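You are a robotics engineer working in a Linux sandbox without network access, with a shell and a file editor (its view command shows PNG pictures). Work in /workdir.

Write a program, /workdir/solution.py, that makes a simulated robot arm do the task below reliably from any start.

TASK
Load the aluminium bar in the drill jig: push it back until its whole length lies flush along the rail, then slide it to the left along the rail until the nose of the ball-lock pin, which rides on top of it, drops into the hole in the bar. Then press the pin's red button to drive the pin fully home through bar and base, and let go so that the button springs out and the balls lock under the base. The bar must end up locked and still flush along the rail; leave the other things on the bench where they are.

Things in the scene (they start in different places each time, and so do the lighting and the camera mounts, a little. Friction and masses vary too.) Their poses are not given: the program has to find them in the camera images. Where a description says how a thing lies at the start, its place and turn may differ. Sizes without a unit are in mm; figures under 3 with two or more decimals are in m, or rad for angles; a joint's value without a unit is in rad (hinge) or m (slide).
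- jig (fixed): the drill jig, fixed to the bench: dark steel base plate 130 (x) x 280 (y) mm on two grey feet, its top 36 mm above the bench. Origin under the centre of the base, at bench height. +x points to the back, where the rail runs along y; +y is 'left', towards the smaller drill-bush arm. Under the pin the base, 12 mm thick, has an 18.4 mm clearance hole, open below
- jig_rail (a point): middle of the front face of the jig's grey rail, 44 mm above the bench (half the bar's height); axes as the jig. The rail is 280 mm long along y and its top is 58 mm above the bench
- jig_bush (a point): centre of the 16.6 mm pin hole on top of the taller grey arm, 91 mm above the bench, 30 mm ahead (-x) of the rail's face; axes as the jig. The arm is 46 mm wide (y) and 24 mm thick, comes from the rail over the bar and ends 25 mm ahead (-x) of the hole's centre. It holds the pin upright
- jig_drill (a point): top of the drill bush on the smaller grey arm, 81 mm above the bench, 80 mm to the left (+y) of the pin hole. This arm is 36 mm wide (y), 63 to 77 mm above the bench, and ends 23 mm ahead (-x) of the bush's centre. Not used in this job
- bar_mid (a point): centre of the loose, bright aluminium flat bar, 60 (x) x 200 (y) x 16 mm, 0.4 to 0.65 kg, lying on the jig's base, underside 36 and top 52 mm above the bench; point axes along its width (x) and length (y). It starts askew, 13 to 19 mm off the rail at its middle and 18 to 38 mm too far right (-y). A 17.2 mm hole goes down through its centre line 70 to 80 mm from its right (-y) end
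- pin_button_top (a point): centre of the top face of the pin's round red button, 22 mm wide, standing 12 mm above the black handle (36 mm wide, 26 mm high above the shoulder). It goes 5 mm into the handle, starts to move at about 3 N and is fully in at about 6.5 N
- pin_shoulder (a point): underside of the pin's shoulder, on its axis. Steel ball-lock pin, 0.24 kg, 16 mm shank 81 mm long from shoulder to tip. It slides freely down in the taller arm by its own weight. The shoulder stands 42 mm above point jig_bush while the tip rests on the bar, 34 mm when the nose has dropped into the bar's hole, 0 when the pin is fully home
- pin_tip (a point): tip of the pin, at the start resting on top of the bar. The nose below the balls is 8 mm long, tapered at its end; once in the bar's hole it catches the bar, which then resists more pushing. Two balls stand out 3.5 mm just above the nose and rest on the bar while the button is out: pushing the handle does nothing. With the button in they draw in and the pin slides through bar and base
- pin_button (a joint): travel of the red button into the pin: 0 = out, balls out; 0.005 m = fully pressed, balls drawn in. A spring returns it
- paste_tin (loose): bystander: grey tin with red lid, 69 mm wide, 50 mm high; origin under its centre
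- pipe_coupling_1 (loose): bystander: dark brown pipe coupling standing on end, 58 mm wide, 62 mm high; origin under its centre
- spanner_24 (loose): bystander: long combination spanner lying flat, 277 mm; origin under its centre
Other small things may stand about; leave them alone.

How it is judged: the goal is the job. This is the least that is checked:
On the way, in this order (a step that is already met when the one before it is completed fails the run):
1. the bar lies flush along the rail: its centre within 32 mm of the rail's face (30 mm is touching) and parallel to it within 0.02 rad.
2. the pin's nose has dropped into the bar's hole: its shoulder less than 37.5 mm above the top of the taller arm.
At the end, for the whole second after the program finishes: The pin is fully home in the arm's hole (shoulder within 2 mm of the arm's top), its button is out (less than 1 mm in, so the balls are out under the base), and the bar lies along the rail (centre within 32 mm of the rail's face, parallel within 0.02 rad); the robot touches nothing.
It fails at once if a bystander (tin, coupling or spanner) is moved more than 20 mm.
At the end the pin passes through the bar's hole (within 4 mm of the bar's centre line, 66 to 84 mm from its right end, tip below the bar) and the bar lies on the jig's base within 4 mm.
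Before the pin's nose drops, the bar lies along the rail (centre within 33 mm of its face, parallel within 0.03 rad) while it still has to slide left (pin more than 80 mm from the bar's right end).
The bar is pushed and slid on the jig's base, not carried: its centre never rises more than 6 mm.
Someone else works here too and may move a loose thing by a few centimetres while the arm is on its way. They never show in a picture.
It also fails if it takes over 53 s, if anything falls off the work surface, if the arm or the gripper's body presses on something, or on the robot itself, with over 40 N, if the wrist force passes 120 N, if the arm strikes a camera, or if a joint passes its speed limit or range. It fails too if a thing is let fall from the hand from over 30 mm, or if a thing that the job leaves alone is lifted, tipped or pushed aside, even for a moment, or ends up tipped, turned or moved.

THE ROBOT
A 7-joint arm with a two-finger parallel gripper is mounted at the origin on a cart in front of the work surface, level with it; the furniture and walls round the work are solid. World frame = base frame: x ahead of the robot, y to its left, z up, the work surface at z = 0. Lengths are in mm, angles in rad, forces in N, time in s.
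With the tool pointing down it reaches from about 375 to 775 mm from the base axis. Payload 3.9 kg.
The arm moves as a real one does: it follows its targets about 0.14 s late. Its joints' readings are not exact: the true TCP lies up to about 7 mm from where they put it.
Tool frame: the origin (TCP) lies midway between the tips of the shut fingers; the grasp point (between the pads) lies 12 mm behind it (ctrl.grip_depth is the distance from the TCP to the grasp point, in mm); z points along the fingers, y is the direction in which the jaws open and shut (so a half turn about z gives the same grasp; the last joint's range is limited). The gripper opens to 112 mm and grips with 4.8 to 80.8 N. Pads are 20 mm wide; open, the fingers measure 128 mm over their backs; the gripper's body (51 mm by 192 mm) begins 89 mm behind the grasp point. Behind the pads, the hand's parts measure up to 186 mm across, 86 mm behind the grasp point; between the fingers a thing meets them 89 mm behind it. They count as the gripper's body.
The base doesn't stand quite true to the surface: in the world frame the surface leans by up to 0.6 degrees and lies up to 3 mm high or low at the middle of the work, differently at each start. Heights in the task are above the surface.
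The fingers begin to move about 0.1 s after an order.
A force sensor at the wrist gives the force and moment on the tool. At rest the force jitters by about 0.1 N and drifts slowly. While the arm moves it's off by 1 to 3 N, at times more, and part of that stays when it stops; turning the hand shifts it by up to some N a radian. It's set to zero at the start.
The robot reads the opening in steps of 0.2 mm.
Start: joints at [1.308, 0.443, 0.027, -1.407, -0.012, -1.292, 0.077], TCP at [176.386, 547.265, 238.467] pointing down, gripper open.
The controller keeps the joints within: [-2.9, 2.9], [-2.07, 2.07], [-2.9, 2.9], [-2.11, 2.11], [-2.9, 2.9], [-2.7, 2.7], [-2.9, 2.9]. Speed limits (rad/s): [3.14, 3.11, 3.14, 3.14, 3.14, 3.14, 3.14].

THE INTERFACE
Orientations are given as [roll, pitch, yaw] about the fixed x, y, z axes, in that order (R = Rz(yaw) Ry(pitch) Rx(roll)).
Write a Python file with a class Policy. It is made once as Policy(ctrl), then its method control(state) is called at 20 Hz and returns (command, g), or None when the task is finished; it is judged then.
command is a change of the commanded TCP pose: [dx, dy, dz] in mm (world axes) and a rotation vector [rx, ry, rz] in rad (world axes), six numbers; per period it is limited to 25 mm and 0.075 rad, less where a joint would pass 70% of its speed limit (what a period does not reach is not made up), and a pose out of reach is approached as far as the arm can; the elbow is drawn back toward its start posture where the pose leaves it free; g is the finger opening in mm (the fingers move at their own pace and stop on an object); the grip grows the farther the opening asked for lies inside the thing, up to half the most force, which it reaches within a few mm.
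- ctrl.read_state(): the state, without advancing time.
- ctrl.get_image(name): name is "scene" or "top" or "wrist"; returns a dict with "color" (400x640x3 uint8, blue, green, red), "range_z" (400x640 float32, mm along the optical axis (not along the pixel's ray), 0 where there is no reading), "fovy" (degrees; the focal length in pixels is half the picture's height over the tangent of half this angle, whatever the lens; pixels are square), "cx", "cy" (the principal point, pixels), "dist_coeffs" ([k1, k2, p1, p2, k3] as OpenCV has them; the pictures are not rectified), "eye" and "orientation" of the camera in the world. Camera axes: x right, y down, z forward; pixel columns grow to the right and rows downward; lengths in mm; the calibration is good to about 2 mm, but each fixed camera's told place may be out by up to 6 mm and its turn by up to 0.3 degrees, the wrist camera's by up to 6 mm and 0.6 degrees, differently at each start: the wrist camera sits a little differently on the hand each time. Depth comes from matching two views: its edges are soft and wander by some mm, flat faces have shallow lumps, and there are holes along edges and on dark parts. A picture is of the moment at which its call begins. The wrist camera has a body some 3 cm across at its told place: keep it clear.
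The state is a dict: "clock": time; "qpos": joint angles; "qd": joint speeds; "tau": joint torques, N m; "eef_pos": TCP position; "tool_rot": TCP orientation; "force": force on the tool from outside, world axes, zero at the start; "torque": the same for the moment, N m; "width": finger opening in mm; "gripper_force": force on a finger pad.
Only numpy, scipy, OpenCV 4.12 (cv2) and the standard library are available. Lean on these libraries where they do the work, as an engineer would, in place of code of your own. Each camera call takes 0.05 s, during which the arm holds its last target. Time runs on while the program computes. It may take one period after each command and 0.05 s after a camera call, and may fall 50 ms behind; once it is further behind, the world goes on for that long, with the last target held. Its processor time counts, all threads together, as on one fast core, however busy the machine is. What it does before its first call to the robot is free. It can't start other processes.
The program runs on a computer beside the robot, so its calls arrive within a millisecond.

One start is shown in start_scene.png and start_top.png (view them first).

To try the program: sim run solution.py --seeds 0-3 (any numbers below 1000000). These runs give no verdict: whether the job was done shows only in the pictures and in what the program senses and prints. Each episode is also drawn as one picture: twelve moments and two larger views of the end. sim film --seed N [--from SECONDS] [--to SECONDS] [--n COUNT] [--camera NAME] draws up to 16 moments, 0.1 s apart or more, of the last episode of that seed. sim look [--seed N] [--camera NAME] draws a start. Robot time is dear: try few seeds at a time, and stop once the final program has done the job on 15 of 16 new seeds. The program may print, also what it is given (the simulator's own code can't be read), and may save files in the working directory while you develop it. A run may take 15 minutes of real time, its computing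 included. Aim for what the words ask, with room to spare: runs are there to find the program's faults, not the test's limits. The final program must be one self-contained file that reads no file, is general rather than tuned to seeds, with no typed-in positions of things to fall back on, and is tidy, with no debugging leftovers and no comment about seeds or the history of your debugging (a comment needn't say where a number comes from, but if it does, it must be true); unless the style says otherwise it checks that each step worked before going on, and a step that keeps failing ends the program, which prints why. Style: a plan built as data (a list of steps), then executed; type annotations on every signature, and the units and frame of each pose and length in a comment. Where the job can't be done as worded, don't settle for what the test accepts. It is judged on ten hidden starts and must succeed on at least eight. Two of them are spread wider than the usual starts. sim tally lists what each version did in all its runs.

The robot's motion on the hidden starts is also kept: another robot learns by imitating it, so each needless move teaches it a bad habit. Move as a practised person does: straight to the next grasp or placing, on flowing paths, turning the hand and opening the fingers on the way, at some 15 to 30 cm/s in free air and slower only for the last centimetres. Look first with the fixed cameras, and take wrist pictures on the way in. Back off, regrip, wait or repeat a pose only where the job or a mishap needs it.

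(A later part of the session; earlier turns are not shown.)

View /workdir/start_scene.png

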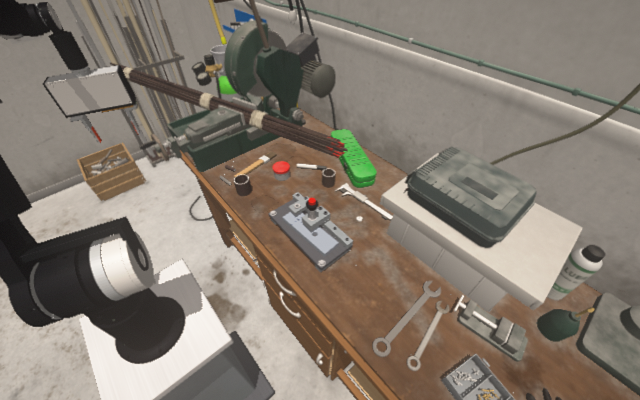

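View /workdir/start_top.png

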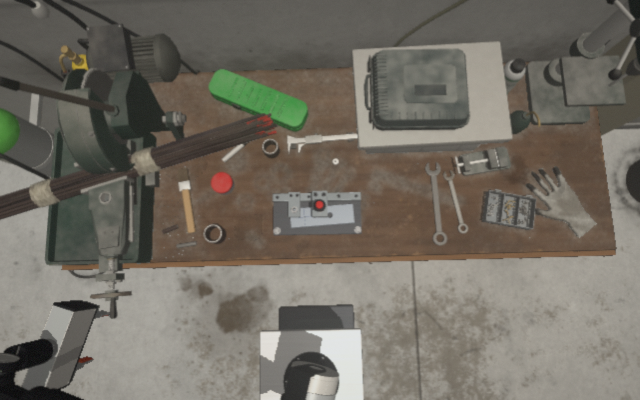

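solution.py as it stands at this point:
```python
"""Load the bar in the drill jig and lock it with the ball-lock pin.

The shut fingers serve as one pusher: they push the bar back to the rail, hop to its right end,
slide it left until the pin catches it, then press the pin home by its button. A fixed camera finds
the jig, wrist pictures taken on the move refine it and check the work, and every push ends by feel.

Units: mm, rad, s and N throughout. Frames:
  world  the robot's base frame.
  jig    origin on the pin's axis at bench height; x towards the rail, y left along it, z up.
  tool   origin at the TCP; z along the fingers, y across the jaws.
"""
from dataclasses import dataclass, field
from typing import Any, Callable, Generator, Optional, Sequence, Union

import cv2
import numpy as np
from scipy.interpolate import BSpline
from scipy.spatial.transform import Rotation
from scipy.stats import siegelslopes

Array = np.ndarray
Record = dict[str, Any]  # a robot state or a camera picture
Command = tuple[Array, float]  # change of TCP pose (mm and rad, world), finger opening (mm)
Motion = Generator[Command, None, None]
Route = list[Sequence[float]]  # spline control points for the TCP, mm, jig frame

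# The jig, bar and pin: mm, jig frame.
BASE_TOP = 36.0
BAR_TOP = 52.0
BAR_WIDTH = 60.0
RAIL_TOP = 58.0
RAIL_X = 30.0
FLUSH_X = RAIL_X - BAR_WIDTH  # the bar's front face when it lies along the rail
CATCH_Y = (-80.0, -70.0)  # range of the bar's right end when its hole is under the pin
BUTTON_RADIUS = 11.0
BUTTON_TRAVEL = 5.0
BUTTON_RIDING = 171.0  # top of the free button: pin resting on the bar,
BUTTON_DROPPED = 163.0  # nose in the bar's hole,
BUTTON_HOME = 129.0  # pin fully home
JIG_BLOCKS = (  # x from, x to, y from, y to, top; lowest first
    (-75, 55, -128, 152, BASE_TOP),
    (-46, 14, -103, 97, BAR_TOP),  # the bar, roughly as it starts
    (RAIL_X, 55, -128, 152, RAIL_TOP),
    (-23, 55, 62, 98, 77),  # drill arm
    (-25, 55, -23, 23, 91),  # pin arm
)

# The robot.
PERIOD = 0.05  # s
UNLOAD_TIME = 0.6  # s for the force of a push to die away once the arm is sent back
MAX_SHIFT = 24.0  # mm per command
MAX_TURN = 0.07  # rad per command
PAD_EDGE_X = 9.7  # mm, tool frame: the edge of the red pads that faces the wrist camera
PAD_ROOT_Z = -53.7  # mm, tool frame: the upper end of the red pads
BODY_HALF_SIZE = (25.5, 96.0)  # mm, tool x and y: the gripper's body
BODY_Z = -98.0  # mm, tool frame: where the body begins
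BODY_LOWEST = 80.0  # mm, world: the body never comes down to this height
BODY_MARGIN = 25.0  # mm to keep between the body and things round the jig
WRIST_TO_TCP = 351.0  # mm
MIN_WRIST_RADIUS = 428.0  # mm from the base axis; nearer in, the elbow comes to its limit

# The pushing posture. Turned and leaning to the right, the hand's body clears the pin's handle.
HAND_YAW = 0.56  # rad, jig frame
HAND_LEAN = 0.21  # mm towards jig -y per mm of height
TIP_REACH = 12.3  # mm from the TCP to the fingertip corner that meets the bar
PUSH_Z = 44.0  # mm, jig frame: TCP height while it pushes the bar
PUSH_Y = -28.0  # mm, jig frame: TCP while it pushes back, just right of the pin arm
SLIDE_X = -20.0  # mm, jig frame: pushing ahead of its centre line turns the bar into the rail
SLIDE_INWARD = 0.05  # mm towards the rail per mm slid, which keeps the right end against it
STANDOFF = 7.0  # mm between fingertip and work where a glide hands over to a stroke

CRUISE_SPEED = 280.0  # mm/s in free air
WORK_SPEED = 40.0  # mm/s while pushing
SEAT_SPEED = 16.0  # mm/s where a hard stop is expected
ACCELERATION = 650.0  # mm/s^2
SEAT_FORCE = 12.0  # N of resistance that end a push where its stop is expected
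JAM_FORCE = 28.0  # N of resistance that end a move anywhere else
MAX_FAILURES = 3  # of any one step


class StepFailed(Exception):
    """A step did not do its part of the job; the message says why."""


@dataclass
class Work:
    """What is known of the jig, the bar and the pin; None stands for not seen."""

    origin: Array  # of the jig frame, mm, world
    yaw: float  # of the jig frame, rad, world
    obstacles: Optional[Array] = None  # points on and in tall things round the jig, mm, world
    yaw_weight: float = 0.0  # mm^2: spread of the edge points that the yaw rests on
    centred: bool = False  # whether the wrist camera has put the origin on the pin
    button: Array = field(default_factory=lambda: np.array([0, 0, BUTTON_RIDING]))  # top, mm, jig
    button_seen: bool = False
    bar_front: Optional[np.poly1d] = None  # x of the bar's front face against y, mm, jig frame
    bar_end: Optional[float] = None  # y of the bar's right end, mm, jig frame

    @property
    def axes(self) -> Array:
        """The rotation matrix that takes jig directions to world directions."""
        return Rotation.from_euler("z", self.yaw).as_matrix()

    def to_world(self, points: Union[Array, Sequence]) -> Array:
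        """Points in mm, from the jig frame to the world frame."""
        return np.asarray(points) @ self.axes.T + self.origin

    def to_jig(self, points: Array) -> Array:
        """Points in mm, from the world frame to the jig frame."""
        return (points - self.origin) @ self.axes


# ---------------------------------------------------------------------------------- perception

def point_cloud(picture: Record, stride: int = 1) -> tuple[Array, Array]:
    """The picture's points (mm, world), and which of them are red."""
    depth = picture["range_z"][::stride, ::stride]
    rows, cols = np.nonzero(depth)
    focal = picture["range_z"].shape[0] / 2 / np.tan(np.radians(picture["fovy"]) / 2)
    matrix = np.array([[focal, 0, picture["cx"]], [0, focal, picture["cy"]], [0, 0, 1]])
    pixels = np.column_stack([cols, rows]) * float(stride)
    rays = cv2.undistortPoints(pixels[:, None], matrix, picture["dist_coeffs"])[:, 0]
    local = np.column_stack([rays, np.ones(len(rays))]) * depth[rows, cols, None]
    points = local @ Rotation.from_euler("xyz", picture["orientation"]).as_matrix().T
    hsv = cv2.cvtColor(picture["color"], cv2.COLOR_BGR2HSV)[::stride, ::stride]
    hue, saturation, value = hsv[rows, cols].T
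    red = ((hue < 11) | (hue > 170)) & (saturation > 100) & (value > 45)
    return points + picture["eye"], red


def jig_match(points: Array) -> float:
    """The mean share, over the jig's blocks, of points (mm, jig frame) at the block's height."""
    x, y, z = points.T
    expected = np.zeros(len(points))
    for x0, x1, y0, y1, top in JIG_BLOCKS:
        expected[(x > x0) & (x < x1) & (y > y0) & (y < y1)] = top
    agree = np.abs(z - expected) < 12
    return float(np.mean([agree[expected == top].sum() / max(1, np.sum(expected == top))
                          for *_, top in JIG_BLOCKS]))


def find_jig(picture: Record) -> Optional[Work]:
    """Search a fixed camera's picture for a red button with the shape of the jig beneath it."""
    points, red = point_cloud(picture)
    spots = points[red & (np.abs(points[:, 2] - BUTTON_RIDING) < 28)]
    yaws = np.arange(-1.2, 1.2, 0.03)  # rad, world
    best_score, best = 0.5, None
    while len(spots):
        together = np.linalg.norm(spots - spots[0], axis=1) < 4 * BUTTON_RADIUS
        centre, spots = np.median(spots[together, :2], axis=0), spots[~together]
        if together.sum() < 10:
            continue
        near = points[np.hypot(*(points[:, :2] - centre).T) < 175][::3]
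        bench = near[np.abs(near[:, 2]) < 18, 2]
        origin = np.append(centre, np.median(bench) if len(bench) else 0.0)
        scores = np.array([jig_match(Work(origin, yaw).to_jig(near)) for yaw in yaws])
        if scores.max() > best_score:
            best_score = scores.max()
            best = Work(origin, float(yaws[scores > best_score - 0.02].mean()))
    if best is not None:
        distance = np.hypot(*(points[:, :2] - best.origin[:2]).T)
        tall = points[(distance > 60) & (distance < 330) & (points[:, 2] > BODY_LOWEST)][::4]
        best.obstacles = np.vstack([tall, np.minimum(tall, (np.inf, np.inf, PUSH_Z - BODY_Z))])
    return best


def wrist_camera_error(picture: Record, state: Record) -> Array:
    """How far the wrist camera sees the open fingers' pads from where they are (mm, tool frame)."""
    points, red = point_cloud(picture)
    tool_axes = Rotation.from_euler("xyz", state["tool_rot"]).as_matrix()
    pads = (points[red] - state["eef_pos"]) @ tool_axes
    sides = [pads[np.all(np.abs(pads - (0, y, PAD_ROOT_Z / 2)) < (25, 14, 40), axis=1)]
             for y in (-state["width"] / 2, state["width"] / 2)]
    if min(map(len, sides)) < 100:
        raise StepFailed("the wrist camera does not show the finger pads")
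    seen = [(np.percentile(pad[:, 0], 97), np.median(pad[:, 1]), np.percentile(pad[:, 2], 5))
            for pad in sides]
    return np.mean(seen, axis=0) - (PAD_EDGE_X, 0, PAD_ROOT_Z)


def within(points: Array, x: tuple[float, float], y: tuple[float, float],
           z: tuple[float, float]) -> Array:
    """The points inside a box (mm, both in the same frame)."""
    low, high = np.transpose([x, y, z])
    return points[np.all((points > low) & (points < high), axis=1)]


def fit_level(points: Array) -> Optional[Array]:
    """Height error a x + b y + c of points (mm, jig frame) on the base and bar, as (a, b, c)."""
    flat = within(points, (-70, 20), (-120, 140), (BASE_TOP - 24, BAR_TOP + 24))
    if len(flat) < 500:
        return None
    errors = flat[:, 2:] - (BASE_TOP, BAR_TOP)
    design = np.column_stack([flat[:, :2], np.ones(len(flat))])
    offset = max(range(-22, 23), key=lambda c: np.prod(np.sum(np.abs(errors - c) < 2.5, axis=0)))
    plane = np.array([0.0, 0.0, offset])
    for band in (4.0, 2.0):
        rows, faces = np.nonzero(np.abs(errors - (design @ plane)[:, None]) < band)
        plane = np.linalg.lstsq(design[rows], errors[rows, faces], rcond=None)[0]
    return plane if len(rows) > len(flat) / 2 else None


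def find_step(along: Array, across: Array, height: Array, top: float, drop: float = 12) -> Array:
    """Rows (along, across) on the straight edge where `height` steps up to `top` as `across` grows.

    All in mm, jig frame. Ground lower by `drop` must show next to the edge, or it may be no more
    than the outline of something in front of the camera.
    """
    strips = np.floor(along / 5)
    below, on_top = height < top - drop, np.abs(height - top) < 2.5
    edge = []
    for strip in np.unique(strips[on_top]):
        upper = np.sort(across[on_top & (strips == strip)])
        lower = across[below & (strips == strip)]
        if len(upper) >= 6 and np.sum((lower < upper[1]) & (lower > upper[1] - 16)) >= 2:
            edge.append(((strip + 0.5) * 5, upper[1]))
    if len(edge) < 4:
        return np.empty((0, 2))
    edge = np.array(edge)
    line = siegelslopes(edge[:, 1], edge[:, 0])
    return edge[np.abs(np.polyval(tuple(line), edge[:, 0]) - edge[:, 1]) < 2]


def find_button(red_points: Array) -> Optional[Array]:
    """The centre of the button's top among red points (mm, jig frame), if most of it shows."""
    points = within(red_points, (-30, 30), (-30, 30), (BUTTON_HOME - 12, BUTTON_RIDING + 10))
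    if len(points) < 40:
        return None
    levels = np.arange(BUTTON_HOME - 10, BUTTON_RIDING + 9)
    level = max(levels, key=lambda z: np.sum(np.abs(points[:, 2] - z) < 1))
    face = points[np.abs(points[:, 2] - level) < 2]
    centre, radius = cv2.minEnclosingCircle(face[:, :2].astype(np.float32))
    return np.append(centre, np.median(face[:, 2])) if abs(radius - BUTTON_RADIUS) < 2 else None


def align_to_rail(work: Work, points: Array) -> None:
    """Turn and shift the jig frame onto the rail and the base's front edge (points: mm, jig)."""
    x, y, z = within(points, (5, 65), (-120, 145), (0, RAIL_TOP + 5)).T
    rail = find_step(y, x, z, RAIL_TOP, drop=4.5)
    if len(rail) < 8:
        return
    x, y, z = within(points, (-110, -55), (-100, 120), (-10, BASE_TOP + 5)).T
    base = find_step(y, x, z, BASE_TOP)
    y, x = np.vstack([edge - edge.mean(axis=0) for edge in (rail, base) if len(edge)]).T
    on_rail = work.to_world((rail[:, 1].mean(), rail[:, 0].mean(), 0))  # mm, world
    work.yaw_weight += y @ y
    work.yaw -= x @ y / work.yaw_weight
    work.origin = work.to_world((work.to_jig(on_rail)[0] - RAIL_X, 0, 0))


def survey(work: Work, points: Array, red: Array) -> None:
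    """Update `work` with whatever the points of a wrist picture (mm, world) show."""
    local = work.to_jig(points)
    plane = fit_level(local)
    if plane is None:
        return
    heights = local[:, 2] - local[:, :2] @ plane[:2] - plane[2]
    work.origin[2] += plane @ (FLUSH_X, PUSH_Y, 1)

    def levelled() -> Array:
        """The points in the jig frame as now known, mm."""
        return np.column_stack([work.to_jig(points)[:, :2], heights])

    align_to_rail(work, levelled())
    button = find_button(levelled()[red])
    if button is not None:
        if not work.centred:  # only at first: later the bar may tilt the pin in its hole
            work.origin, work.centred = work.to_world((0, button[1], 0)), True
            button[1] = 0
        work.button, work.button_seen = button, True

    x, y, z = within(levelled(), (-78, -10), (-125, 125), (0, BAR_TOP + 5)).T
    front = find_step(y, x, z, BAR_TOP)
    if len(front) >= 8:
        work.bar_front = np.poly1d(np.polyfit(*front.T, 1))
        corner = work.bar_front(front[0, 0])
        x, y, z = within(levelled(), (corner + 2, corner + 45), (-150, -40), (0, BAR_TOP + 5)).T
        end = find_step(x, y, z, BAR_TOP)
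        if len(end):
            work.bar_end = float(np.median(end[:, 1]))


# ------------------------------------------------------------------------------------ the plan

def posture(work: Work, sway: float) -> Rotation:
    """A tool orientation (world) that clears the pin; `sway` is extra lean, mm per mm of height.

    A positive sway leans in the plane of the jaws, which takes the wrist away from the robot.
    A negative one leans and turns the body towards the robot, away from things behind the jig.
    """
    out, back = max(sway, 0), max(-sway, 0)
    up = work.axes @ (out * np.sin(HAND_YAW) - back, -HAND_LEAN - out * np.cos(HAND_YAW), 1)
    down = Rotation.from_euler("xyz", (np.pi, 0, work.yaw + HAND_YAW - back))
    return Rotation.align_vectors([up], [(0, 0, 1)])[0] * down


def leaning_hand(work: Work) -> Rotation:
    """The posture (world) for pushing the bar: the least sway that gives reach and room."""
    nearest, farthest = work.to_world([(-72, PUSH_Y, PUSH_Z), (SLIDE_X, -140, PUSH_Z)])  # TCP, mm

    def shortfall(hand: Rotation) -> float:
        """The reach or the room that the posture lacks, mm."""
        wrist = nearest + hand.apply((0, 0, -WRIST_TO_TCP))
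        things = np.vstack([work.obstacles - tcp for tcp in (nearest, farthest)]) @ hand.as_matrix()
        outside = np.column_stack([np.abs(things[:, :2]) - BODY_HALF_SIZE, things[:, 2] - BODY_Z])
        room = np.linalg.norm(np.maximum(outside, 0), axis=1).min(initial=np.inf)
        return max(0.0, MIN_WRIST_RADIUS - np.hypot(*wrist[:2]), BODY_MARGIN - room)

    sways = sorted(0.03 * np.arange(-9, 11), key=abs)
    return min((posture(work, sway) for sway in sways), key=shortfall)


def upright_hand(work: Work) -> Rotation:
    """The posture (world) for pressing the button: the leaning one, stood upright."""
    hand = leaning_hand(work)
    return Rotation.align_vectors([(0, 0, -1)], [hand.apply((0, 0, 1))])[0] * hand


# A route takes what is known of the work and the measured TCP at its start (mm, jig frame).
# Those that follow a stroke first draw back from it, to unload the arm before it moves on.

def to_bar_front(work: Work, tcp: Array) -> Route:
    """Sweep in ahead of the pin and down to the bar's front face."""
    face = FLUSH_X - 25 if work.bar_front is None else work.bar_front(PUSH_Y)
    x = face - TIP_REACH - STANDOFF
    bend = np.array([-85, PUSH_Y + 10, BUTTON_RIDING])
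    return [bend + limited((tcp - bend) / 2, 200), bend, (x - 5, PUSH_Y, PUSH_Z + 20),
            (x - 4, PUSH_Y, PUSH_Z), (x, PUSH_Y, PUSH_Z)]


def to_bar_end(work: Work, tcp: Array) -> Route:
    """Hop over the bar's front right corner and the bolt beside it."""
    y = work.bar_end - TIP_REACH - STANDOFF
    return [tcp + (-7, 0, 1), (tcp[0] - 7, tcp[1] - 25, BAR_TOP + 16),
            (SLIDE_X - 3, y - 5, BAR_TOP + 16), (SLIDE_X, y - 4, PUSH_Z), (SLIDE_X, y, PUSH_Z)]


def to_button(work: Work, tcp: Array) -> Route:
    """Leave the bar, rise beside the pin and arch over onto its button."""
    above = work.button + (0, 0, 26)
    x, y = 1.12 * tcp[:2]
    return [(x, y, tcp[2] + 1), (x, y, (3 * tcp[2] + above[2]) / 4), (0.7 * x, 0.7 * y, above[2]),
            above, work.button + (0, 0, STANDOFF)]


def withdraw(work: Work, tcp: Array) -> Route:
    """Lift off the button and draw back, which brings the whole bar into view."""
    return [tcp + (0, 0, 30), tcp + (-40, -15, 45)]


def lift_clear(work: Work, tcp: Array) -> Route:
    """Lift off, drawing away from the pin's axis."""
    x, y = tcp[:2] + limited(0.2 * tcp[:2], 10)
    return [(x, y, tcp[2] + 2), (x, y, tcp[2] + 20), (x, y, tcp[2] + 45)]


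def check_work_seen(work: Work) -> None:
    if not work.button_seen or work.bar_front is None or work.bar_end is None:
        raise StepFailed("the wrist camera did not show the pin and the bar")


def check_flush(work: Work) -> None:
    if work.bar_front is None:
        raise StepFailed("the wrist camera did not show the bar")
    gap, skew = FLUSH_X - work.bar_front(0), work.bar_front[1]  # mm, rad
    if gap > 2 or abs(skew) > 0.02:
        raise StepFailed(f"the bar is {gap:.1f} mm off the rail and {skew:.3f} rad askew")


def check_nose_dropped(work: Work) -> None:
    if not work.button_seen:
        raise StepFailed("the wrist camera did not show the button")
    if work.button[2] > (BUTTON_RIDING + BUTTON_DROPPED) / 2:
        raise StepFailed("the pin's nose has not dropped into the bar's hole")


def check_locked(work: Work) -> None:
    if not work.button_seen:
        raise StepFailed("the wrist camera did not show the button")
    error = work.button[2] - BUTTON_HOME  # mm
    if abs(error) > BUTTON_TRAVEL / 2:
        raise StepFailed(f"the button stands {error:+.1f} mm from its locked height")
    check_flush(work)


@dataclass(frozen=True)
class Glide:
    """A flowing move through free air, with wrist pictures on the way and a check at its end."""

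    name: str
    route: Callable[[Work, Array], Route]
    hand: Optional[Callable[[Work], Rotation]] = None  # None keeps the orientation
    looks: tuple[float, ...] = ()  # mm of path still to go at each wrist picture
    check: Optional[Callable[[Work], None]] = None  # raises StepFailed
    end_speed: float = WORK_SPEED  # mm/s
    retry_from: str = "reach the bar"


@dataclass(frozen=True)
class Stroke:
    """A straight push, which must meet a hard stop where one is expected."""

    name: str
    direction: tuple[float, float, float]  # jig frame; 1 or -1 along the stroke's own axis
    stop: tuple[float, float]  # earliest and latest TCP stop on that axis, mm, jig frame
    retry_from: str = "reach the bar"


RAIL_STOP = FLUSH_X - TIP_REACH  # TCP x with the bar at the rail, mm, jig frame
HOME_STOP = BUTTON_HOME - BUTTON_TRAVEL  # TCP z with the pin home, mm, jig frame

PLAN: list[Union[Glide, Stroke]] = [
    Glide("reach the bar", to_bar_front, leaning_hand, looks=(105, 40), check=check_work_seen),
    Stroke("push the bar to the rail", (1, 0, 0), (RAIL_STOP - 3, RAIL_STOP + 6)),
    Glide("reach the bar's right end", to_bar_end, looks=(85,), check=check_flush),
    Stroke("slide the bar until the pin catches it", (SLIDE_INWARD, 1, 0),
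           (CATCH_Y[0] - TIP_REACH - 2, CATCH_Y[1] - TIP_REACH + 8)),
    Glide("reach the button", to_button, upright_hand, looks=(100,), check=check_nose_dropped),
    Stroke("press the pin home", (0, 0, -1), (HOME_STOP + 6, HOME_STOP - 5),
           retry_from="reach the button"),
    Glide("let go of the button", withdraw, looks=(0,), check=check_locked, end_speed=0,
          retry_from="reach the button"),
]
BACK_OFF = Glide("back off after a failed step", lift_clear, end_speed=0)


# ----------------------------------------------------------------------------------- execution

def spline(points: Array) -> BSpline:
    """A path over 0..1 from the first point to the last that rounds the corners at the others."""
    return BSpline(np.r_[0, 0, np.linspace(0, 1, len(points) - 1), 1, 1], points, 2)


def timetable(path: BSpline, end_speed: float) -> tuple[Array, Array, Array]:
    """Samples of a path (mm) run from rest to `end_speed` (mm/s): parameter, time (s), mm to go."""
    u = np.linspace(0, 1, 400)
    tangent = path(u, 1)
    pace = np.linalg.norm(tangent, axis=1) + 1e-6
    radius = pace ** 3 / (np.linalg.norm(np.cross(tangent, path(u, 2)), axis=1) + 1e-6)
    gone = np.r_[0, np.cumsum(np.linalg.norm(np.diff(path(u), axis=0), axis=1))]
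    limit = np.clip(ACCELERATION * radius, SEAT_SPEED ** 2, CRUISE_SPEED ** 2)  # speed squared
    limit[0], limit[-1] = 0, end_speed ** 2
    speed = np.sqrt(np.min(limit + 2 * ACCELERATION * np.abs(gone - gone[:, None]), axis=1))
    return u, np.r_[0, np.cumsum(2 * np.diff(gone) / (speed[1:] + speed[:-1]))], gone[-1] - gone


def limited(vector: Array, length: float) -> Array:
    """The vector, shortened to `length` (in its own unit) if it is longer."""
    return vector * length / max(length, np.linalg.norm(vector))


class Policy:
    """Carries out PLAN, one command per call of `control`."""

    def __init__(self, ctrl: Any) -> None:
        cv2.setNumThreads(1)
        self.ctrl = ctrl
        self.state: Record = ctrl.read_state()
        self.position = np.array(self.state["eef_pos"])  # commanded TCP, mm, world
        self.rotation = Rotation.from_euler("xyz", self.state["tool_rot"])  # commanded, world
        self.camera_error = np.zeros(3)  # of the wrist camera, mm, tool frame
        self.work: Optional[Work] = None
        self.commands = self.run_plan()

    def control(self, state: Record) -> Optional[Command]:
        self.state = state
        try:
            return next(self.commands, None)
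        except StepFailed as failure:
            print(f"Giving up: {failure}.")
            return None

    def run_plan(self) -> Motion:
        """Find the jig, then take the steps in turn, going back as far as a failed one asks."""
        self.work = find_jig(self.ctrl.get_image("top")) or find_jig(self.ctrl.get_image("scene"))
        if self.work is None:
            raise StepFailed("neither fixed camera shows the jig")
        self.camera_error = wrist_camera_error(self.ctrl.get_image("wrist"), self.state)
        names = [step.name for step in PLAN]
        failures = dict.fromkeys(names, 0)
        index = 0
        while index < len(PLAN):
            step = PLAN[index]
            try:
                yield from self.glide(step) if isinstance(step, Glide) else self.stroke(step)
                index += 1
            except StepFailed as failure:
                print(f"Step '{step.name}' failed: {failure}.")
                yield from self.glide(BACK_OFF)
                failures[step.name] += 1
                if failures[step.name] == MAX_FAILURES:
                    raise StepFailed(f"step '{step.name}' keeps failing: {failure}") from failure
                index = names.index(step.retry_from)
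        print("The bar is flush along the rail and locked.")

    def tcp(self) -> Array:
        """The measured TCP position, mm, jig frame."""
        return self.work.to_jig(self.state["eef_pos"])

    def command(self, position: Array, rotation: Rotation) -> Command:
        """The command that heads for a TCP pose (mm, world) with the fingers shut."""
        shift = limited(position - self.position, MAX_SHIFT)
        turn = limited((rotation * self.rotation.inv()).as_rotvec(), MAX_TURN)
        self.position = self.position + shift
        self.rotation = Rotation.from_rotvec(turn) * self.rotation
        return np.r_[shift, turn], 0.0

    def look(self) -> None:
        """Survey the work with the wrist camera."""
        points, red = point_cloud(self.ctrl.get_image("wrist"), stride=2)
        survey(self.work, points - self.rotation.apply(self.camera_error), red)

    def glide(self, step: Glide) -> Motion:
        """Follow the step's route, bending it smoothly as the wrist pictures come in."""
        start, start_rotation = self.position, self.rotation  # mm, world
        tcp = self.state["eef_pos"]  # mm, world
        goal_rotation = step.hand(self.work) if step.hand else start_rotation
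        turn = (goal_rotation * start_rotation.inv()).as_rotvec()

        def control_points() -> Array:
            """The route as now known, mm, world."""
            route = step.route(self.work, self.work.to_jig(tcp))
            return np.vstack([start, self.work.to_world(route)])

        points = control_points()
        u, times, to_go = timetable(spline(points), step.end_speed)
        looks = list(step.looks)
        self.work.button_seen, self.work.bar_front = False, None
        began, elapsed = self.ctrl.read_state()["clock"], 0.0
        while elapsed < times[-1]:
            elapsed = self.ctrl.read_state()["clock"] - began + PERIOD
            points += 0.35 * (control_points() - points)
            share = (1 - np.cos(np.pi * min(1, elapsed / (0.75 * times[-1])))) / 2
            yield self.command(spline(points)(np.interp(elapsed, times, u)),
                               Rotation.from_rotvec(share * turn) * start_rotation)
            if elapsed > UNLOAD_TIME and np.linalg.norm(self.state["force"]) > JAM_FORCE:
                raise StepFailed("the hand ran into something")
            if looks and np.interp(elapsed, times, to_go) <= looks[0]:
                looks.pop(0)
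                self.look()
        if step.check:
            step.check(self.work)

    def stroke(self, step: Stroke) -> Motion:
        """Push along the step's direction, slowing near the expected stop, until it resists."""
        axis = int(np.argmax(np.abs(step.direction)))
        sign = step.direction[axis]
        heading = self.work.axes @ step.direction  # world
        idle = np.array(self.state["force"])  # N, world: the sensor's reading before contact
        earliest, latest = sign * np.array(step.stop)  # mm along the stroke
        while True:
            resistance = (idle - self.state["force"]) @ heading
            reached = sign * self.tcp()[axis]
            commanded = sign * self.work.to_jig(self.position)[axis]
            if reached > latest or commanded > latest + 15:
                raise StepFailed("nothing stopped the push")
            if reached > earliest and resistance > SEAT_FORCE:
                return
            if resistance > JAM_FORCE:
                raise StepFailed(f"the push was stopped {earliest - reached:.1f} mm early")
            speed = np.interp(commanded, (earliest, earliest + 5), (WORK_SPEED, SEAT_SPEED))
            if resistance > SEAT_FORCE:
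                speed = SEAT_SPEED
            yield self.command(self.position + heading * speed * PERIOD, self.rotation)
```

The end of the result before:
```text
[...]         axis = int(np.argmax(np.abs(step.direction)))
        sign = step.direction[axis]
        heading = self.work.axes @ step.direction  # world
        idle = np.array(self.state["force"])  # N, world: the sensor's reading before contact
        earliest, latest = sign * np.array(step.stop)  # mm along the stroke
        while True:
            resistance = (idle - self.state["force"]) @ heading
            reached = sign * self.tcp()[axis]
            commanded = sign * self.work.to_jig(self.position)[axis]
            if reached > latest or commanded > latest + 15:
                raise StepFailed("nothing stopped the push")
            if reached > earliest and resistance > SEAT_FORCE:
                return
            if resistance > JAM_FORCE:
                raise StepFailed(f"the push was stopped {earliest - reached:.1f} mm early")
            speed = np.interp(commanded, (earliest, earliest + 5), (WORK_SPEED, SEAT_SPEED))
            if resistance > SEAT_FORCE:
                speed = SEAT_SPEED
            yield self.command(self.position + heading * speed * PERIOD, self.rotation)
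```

```bash
cd /workdir; cat > ed.py <<'E'
s=open('solution.py').read()
def rep(a,b):
    global s
    assert s.count(a)==1,(s.count(a),a); s=s.replace(a,b)
rep("CATCH_Y[1] - TIP_REACH + 8","CATCH_Y[1] - TIP_REACH + 10")
rep('''down to the bar's front face."""''','''down to the bar's front face, aiming wide until it is seen."""''')
for n,doc in(("check_work_seen","Fail unless the wrist camera has located the pin and the bar."),("check_flush","Fail unless the bar was seen lying along the rail."),("check_nose_dropped","Fail unless the button was seen lower than where it rides with the pin on the bar."),("check_locked","Fail unless the pin was seen home with its button out, and the bar still flush.")):
    rep(f"def {n}(work: Work) -> None:\n",f'def {n}(work: Work) -> None:\n    """{doc}"""\n')
rep("-> Optional[Command]:\n",'-> Optional[Command]:\n        """The next command, or None once the job is done or given up."""\n')
open('solution.py','w').write(s)
E
python3 ed.py; awk 'length>100' solution.py; sim run solution.py --seeds 5000-5007 | tee f1.txt; sim run solution.py --seeds 5008-5015 | tee f2.txt
python3 - <<'E'
import cv2,numpy as np,re
fs=re.findall(r'/workdir/pics/\S+png',open('f1.txt').read()+open('f2.txt').read())
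for k,n in enumerate('ab'):
    I=[cv2.resize(cv2.imread(f)[675:],None,fx=.8,fy=.8,interpolation=cv2.INTER_AREA) for f in fs[k*8:k*8+8]]
    cv2.imwrite(n+'.png',np.vstack([np.hstack(I[i:i+2]) for i in range(0,8,2)]))
E
```

View /workdir/a.png

View /workdir/b.png

```text
seed 5000: ran (12.22 s, 0.07 s of it while the program computed)
  peaks (forces smoothed over 0.04 s; joint_speed as a share of its limit): {'wrist_N': 24.17, 'joint_speed': 0.28}
  printed:
    The bar is flush along the rail and locked.
seed 5001: ran (11.92 s, 0.07 s of it while the program computed)
  peaks (forces smoothed over 0.04 s; joint_speed as a share of its limit): {'wrist_N': 22.96, 'joint_speed': 0.22}
  printed:
    The bar is flush along the rail and locked.
seed 5002: ran (12.31 s, 0.06 s of it while the program computed)
  peaks (forces smoothed over 0.04 s; joint_speed as a share of its limit): {'wrist_N': 24.17, 'joint_speed': 0.23}
  printed:
    The bar is flush along the rail and locked.
seed 5003: ran (12.63 s, 0.08 s of it while the program computed)
  peaks (forces smoothed over 0.04 s; joint_speed as a share of its limit): {'wrist_N': 24.04, 'joint_speed': 0.24}
  printed:
    The bar is flush along the rail and locked.
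seed 5004: ran (11.86 s, 0.06 s of it while the program computed)
  peaks (forces smoothed over 0.04 s; joint_speed as a share of its limit): {'wrist_N': 23.81, 'joint_speed': 0.22}
  printed:
    The bar is flush along the rail and locked.
seed 5005: ran (11.81 s, 0.06 s of it while the program computed)
  peaks (forces smoothed over 0.04 s; joint_speed as a share of its limit): {'wrist_N': 29.95, 'joint_speed': 0.28}
  printed:
    The bar is flush along the rail and locked.
seed 5006: ran (12.22 s, 0.07 s of it while the program computed)
  peaks (forces smoothed over 0.04 s; joint_speed as a share of its limit): {'wrist_N': 21.33, 'joint_speed': 0.26}
  printed:
    The bar is flush along the rail and locked.
seed 5007: ran (12.76 s, 0.06 s of it while the program computed)
  peaks (forces smoothed over 0.04 s; joint_speed as a share of its limit): {'wrist_N': 26.84, 'joint_speed': 0.23}
  printed:
    The bar is flush along the rail and locked.
seed 5000 drawn, picture: /workdir/pics/film_35_5000.png
seed 5001 drawn, picture: /workdir/pics/film_35_5001.png
seed 5002 drawn, picture: /workdir/pics/film_35_5002.png
seed 5003 drawn, picture: /workdir/pics/film_35_5003.png
seed 5004 drawn, picture: /workdir/pics/film_35_5004.png
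seed 5005 drawn, picture: /workdir/pics/film_35_5005.png
seed 5006 drawn, picture: /workdir/pics/film_35_5006.png
seed 5007 drawn, picture: /workdir/pics/film_35_5007.png
8 run
seed 5008: ran (12.25 s, 0.05 s of it while the program computed)
  peaks (forces smoothed over 0.04 s; joint_speed as a share of its limit): {'wrist_N': 26.35, 'joint_speed': 0.25}
  printed:
    The bar is flush along the rail and locked.
seed 5009: ran (12.27 s, 0.07 s of it while the program computed)
  peaks (forces smoothed over 0.04 s; joint_speed as a share of its limit): {'wrist_N': 23.77, 'joint_speed': 0.24}
  printed:
    The bar is flush along the rail and locked.
seed 5010: ran (12.3 s, 0.05 s of it while the program computed)
  peaks (forces smoothed over 0.04 s; joint_speed as a share of its limit): {'wrist_N': 25.39, 'joint_speed': 0.25}
  printed:
    The bar is flush along the rail and locked.
seed 5011: ran (11.94 s, 0.09 s of it while the program computed)
  peaks (forces smoothed over 0.04 s; joint_speed as a share of its limit): {'wrist_N': 23.7, 'joint_speed': 0.25}
  printed:
    The bar is flush along the rail and locked.
seed 5012: ran (11.85 s)
  peaks (forces smoothed over 0.04 s; joint_speed as a share of its limit): {'wrist_N': 23.33, 'joint_speed': 0.23}
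  printed:
    The bar is flush along the rail and locked.
seed 5013: ran (11.67 s, 0.07 s of it while the program computed)
  peaks (forces smoothed over 0.04 s; joint_speed as a share of its limit): {'wrist_N': 33.14, 'joint_speed': 0.3}
  printed:
    The bar is flush along the rail and locked.
seed 5014: ran (12.26 s, 0.06 s of it while the program computed)
  peaks (forces smoothed over 0.04 s; joint_speed as a share of its limit): {'wrist_N': 22.88, 'joint_speed': 0.24}
  printed:
    The bar is flush along the rail and locked.
seed 5015: ran (12.37 s, 0.07 s of it while the program computed)
  peaks (forces smoothed over 0.04 s; joint_speed as a share of its limit): {'wrist_N': 20.85, 'joint_speed': 0.25}
  printed:
    The bar is flush along the rail and locked.
seed 5008 drawn, picture: /workdir/pics/film_43_5008.png
seed 5009 drawn, picture: /workdir/pics/film_43_5009.png
seed 5010 drawn, picture: /workdir/pics/film_43_5010.png
seed 5011 drawn, picture: /workdir/pics/film_43_5011.png
seed 5012 drawn, picture: /workdir/pics/film_43_5012.png
seed 5013 drawn, picture: /workdir/pics/film_43_5013.png
seed 5014 drawn, picture: /workdir/pics/film_43_5014.png
seed 5015 drawn, picture: /workdir/pics/film_43_5015.png
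8 run
```

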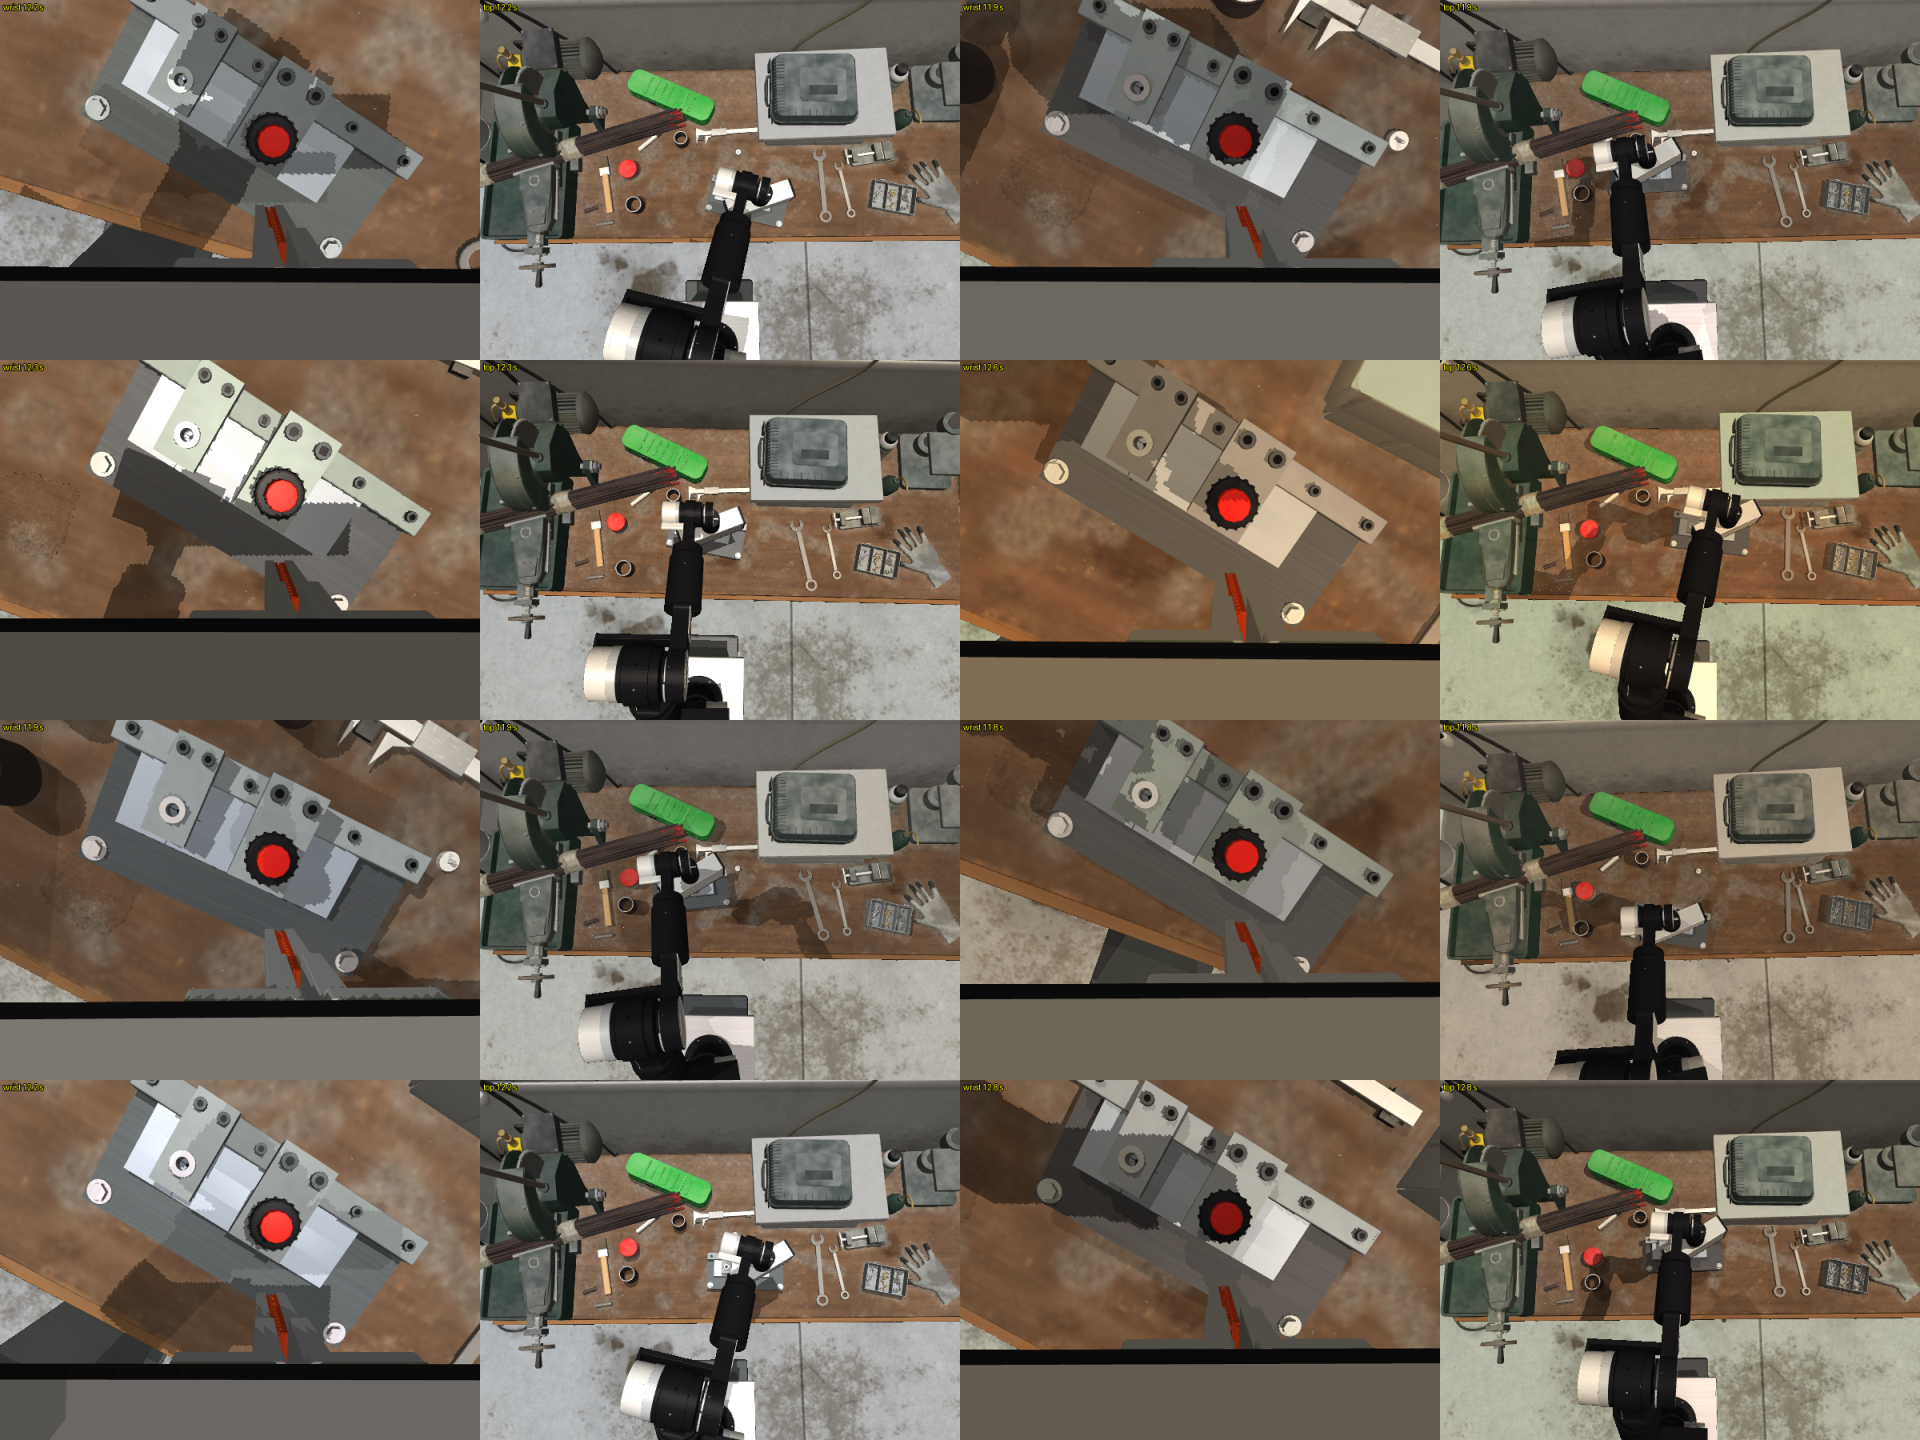

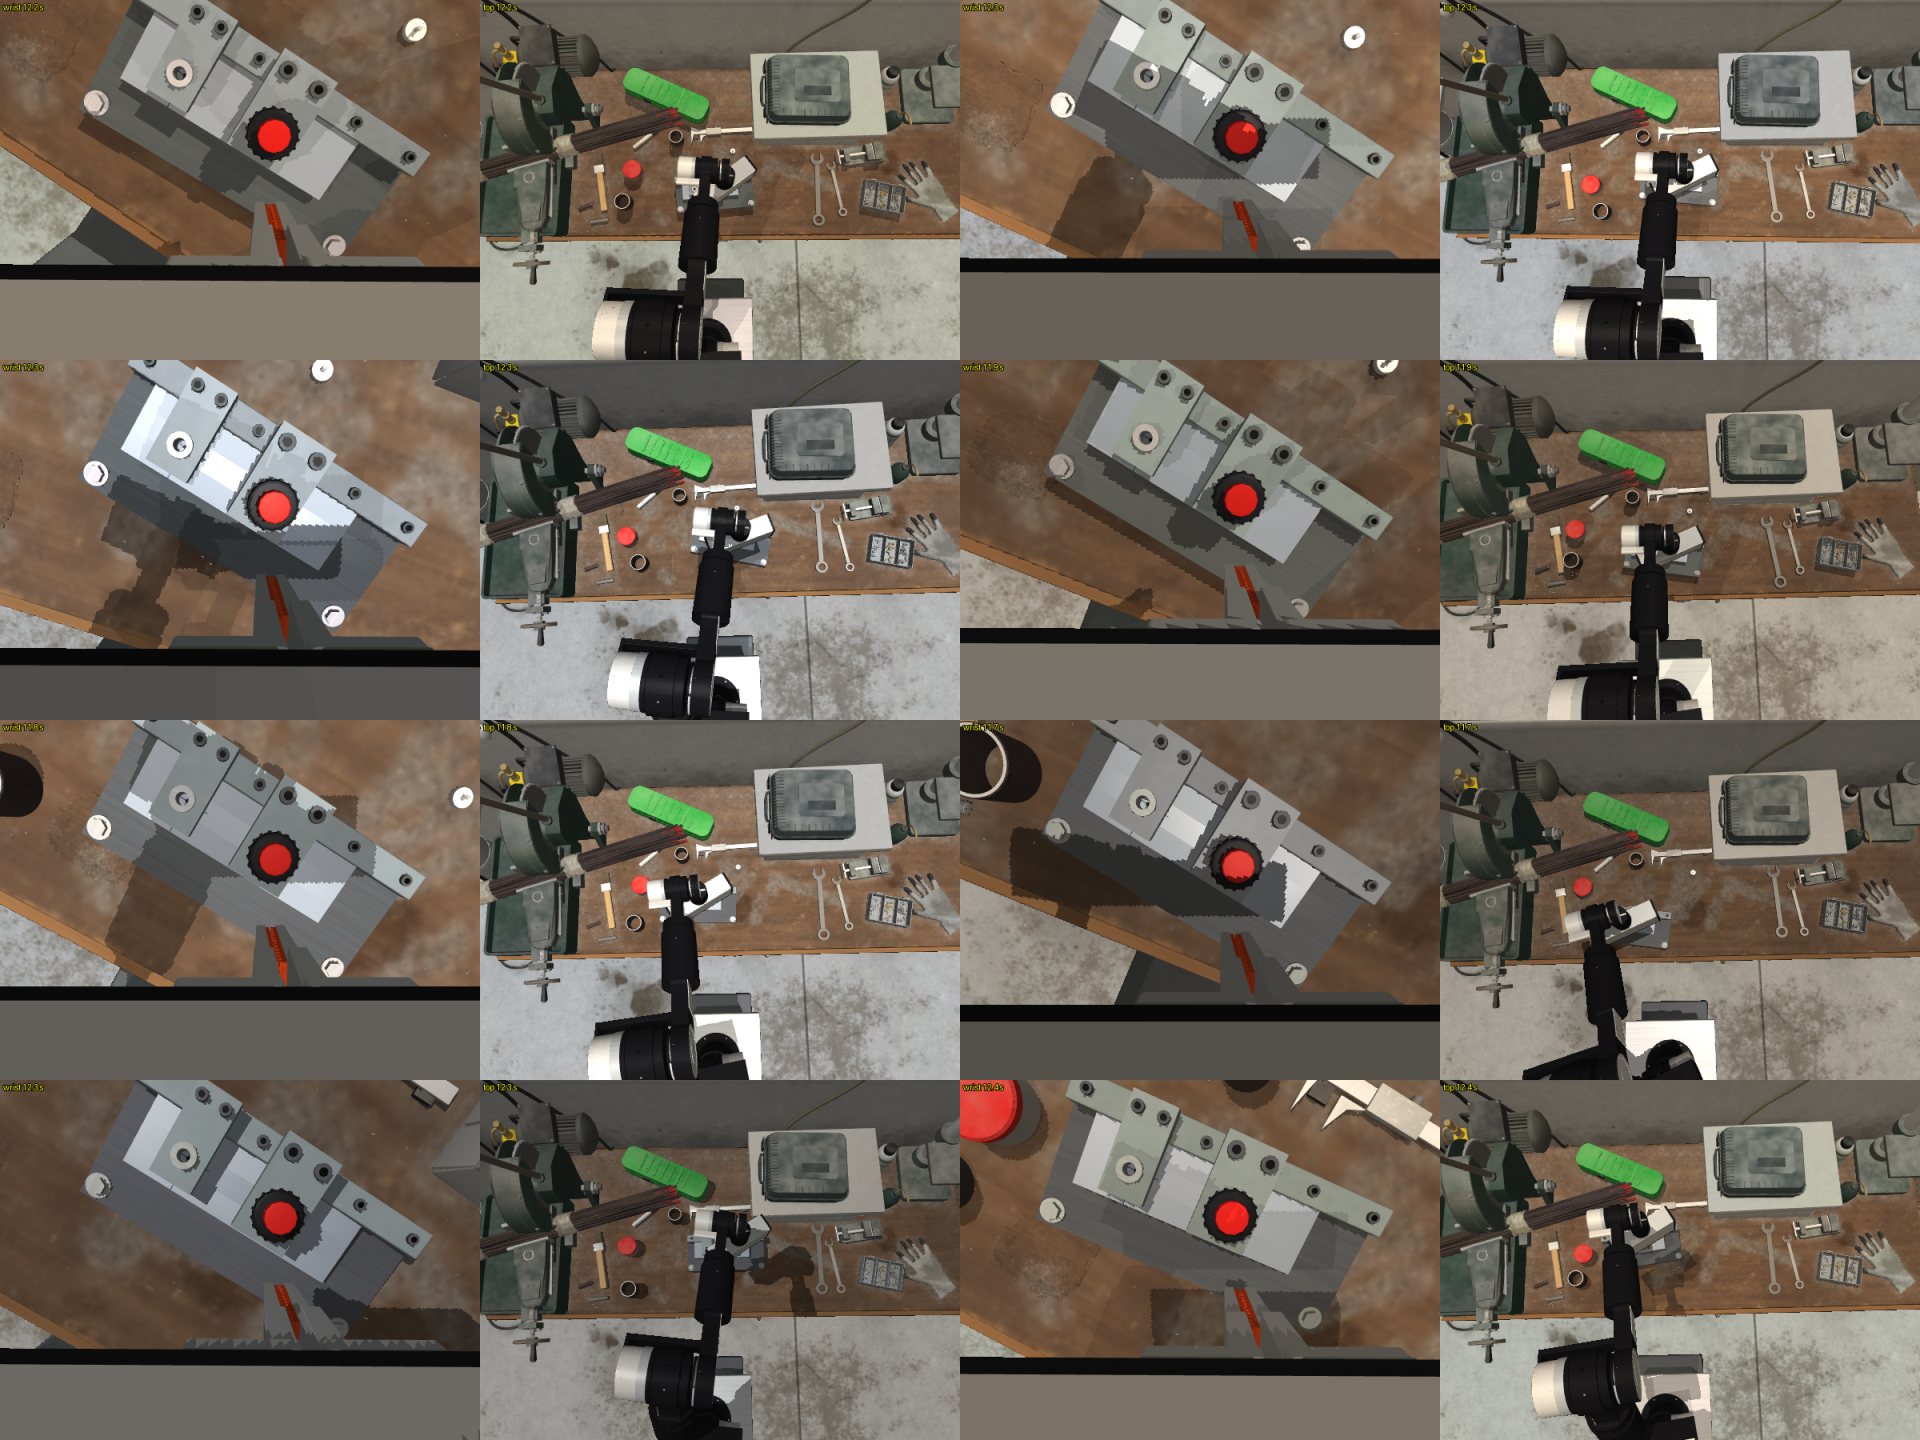

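```bash
cd /workdir; sim tally; grep -nE "open\(|pickle|seed|print\(" solution.py
```

```text
version 1, probe.py: 2 runs, on seeds 0-1; peak wrist force 0 N, highest fall 0 mm, largest shift of a thing to be left alone 0 mm
version 2, probe2.py: 3 runs, on seeds 2-4; peak wrist force 1 N, highest fall 0 mm, largest shift of a thing to be left alone 0 mm
version 3, dev.py: 2 runs, on seeds 2-3; peak wrist force 34 N, highest fall 12 mm, largest shift of a thing to be left alone 0 mm
version 4, dev.py: 4 runs, on seeds 0-3; peak wrist force 32 N, highest fall 9 mm, largest shift of a thing to be left alone 0 mm
version 5, dev.py: 8 runs, on seeds 100-107; peak wrist force 26 N, highest fall 13 mm, largest shift of a thing to be left alone 0 mm
version 6, fault.py: 1 runs, on seeds 107; peak wrist force 23 N, highest fall 4 mm, largest shift of a thing to be left alone 0 mm
version 7, dev.py: 5 runs, on seeds 214-215,219,230,257; peak wrist force 27 N, highest fall 11 mm, largest shift of a thing to be left alone 0 mm
version 8, fault.py: 1 runs, on seeds 3; peak wrist force 26 N, highest fall 6 mm, largest shift of a thing to be left alone 0 mm
version 9, fault.py: 1 runs, on seeds 1; peak wrist force 22 N, highest fall 5 mm, largest shift of a thing to be left alone 0 mm
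version 10, solution.py as it stands: 16 runs, on seeds 5000-5015; peak wrist force 33 N, highest fall 11 mm, largest shift of a thing to be left alone 0 mm
475:            print(f"Giving up: {failure}.")
493:                print(f"Step '{step.name}' failed: {failure}.")
499:        print("The bar is flush along the rail and locked.")
```

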